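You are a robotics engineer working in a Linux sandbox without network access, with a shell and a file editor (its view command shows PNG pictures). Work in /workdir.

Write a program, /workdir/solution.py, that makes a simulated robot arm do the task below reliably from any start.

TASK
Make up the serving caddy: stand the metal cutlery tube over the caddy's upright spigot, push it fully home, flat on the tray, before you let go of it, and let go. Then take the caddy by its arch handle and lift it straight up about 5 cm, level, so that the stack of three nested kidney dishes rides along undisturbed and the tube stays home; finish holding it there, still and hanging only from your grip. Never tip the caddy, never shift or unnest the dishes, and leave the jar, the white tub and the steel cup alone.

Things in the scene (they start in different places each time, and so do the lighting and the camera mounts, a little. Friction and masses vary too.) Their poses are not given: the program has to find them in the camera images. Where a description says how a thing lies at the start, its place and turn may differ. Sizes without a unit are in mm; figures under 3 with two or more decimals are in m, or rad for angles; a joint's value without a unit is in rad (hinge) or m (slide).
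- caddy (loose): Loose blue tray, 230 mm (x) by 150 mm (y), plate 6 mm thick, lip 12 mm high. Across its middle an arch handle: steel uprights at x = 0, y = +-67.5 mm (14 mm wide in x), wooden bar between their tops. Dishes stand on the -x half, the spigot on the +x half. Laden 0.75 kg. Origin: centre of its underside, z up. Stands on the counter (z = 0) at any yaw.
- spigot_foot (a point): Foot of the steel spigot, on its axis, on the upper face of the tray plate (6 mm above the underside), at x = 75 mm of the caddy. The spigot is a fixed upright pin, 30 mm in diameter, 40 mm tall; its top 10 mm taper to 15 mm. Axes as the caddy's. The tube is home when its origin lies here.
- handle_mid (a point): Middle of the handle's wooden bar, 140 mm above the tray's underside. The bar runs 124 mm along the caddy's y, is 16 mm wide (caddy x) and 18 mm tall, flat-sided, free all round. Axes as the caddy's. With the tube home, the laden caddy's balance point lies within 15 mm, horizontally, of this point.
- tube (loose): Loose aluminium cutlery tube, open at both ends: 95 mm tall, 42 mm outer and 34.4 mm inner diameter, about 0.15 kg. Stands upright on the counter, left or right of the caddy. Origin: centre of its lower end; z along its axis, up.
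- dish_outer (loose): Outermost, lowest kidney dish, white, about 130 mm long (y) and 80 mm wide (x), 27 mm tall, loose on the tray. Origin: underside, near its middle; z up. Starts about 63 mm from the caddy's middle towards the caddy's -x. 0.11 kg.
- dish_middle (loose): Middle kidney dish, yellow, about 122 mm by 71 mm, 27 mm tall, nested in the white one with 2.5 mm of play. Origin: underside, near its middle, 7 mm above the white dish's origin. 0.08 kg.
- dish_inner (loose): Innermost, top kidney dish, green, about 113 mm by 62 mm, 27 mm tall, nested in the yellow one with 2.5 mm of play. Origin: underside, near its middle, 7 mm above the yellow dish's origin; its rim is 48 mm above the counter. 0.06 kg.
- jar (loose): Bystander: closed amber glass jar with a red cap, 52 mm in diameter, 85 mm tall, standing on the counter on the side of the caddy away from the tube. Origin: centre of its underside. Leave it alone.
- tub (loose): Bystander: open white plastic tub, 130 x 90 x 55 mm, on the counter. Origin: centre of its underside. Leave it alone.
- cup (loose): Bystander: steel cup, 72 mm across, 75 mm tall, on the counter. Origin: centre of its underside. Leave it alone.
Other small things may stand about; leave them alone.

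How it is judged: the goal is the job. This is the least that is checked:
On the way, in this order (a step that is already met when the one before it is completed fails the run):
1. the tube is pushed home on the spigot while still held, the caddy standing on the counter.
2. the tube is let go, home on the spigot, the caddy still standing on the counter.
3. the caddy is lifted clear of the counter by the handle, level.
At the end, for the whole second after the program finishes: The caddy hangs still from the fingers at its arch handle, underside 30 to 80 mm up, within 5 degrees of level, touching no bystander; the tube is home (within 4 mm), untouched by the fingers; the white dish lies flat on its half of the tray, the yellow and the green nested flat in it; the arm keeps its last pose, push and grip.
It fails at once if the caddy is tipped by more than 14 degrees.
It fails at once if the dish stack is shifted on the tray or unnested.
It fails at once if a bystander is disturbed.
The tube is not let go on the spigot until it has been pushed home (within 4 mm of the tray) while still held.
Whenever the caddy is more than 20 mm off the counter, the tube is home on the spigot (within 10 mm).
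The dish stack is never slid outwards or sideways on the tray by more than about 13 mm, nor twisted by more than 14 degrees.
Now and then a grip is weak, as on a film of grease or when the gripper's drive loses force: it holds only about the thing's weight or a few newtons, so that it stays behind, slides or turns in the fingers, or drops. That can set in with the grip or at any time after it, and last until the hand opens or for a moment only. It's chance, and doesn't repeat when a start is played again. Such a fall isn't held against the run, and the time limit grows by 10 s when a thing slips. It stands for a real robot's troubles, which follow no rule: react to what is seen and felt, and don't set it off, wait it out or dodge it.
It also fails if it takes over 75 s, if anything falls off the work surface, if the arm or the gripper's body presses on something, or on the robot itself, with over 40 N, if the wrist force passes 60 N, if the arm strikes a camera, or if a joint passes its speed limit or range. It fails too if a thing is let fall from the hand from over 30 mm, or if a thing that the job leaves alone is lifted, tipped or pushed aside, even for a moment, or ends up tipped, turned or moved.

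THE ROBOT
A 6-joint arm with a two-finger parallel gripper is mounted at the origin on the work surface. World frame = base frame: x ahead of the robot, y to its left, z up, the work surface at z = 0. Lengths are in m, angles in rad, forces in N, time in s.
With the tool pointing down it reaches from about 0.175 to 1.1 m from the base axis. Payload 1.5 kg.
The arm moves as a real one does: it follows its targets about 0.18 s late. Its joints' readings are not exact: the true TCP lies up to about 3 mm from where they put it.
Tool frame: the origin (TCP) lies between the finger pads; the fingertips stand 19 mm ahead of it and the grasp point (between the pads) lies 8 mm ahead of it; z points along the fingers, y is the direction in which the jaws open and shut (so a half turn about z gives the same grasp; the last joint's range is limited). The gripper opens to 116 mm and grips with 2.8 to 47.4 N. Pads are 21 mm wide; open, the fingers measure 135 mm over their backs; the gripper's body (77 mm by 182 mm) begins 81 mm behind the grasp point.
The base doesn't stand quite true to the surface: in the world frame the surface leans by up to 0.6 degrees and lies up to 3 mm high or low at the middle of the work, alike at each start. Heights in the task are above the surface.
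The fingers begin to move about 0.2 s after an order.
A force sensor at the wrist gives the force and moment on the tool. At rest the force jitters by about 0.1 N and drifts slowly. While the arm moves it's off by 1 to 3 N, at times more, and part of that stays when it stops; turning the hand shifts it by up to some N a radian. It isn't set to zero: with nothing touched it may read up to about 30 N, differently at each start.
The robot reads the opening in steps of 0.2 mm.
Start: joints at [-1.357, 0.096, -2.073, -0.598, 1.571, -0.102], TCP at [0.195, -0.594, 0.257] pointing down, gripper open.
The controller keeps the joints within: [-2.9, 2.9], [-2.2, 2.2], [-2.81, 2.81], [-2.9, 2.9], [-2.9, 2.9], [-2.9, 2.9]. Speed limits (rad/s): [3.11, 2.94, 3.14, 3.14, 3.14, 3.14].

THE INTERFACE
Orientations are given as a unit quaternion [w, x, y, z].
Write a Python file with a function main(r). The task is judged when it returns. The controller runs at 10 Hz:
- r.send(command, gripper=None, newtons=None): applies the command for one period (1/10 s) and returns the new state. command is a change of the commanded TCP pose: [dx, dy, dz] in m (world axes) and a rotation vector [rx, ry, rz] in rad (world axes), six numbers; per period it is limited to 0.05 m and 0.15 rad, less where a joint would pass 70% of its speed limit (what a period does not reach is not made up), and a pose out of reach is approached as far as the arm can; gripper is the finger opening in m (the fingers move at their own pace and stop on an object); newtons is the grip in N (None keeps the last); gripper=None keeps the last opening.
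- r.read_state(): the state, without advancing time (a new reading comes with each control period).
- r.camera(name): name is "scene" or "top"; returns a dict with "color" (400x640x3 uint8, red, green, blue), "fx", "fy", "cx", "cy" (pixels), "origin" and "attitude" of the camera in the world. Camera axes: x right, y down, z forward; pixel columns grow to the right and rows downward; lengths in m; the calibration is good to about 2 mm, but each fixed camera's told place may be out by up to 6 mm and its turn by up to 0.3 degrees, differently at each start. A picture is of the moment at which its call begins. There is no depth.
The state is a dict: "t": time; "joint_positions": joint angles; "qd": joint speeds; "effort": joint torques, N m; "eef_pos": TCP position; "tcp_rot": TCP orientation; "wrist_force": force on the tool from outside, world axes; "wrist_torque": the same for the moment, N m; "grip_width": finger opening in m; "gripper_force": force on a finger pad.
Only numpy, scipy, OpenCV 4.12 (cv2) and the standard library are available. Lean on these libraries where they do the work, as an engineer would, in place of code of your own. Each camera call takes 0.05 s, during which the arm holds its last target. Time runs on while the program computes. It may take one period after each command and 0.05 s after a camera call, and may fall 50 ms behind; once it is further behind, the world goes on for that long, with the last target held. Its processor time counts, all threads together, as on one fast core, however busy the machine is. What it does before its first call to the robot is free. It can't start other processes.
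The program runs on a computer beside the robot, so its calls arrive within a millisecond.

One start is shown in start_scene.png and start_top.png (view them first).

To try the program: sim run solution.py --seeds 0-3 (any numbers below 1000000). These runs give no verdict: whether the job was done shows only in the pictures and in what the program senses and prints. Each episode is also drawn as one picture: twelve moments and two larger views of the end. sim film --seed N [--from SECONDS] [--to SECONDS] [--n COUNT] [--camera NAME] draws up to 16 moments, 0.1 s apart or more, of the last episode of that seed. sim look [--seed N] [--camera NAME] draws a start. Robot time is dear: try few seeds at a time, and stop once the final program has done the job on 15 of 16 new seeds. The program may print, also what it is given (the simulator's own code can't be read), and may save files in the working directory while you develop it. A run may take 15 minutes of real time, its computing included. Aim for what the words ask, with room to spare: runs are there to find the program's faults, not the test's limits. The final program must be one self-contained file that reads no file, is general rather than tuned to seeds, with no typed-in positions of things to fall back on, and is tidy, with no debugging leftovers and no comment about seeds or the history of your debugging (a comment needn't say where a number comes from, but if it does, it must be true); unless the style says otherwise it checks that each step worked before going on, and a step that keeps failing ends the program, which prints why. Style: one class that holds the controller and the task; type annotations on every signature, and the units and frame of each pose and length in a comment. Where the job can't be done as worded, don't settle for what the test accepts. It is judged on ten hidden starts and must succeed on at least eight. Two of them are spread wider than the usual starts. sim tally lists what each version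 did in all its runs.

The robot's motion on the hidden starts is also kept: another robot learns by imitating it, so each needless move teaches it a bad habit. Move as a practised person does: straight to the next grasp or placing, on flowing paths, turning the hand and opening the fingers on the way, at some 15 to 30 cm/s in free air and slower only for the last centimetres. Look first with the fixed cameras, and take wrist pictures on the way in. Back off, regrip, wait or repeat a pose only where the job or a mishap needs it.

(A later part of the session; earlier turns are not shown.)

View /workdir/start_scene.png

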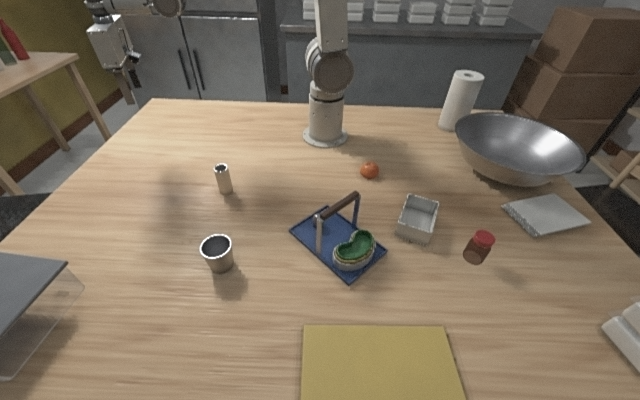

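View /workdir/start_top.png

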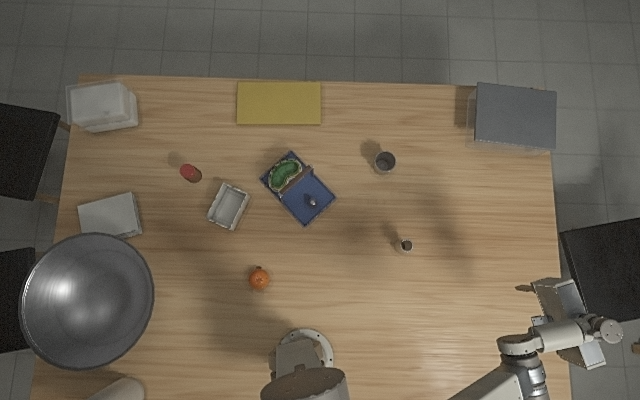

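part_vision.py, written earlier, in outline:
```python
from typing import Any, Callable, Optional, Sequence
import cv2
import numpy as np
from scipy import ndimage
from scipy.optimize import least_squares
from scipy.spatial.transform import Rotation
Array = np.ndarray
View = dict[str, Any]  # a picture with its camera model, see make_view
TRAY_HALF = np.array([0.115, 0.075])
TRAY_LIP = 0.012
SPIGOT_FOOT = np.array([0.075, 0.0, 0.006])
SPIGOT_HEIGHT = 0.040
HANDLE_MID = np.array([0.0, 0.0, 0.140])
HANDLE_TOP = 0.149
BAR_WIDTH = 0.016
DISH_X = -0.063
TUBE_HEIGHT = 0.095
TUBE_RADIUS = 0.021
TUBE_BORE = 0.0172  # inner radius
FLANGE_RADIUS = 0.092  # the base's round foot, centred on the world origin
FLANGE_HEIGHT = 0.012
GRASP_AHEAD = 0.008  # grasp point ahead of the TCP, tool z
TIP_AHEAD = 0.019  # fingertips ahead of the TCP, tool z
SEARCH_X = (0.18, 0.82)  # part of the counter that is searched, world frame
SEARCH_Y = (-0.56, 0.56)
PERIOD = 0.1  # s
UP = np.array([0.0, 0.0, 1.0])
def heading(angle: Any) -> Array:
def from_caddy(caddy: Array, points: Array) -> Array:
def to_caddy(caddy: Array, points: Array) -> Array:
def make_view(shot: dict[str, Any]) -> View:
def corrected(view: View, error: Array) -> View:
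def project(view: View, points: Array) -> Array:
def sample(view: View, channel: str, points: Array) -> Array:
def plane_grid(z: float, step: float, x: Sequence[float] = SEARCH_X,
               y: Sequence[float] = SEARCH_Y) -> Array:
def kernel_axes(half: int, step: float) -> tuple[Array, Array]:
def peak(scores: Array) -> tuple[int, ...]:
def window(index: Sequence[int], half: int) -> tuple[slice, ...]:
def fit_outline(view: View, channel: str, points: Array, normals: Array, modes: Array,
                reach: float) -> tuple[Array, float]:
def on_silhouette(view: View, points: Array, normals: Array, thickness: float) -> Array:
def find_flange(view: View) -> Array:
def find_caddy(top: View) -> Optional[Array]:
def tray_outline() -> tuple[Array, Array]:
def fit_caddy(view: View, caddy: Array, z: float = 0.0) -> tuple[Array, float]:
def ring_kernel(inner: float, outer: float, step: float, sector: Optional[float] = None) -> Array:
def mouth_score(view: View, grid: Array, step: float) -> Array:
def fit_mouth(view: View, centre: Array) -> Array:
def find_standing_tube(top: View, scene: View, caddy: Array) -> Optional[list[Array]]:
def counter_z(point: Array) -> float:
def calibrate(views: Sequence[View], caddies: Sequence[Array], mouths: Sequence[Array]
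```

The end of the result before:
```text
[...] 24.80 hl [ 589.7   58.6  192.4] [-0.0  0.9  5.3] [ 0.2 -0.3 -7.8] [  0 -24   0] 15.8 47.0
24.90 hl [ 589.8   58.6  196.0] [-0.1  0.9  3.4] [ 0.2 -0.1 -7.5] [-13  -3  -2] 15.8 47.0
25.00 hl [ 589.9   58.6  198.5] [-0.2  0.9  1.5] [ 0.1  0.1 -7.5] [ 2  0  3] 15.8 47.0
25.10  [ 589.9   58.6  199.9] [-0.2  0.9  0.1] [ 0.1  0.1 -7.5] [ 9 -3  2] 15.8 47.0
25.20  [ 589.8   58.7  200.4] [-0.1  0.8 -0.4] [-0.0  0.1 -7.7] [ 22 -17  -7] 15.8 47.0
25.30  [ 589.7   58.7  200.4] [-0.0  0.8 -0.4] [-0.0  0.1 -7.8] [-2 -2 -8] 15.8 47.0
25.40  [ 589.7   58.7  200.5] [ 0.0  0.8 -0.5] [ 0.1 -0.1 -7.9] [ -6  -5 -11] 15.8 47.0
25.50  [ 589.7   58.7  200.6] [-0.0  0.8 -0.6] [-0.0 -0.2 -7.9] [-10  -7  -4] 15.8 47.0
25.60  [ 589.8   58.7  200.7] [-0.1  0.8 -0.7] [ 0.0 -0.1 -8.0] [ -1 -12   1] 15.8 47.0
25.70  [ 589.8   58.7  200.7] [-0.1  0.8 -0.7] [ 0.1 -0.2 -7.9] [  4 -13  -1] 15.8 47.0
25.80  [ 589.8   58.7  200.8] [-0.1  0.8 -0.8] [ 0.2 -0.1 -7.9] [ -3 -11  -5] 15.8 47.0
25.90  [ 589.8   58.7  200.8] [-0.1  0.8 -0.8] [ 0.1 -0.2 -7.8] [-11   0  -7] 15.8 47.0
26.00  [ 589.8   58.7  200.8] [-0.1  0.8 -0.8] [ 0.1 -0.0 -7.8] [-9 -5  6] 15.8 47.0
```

View /workdir/pics/film_25_3.png

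```bash
cd /workdir; cat > vp.py <<'E'
import pickle,sys
from part_vision import *
d=pickle.load(open(sys.argv[1],'rb'));T=[]
for k,S in d['pics']:
    col=[]
    for s in S:
        v=make_view(s);c=project(v,d['log'][k-1]['eef_pos']-[0,0,.0])-55;K=400/110
        col.append(cv2.warpAffine(s['color'],np.array([[K,0,-K*c[0]],[0,K,-K*c[1]]]),(400,400),flags=cv2.INTER_CUBIC))
    T.append(np.vstack(col))
cv2.imwrite('m.png',np.vstack([np.hstack(T[:4]),np.hstack(T[4:8])])[...,::-1])
E
python3 vp.py data/e03096186.pkl
```

View /workdir/m.png

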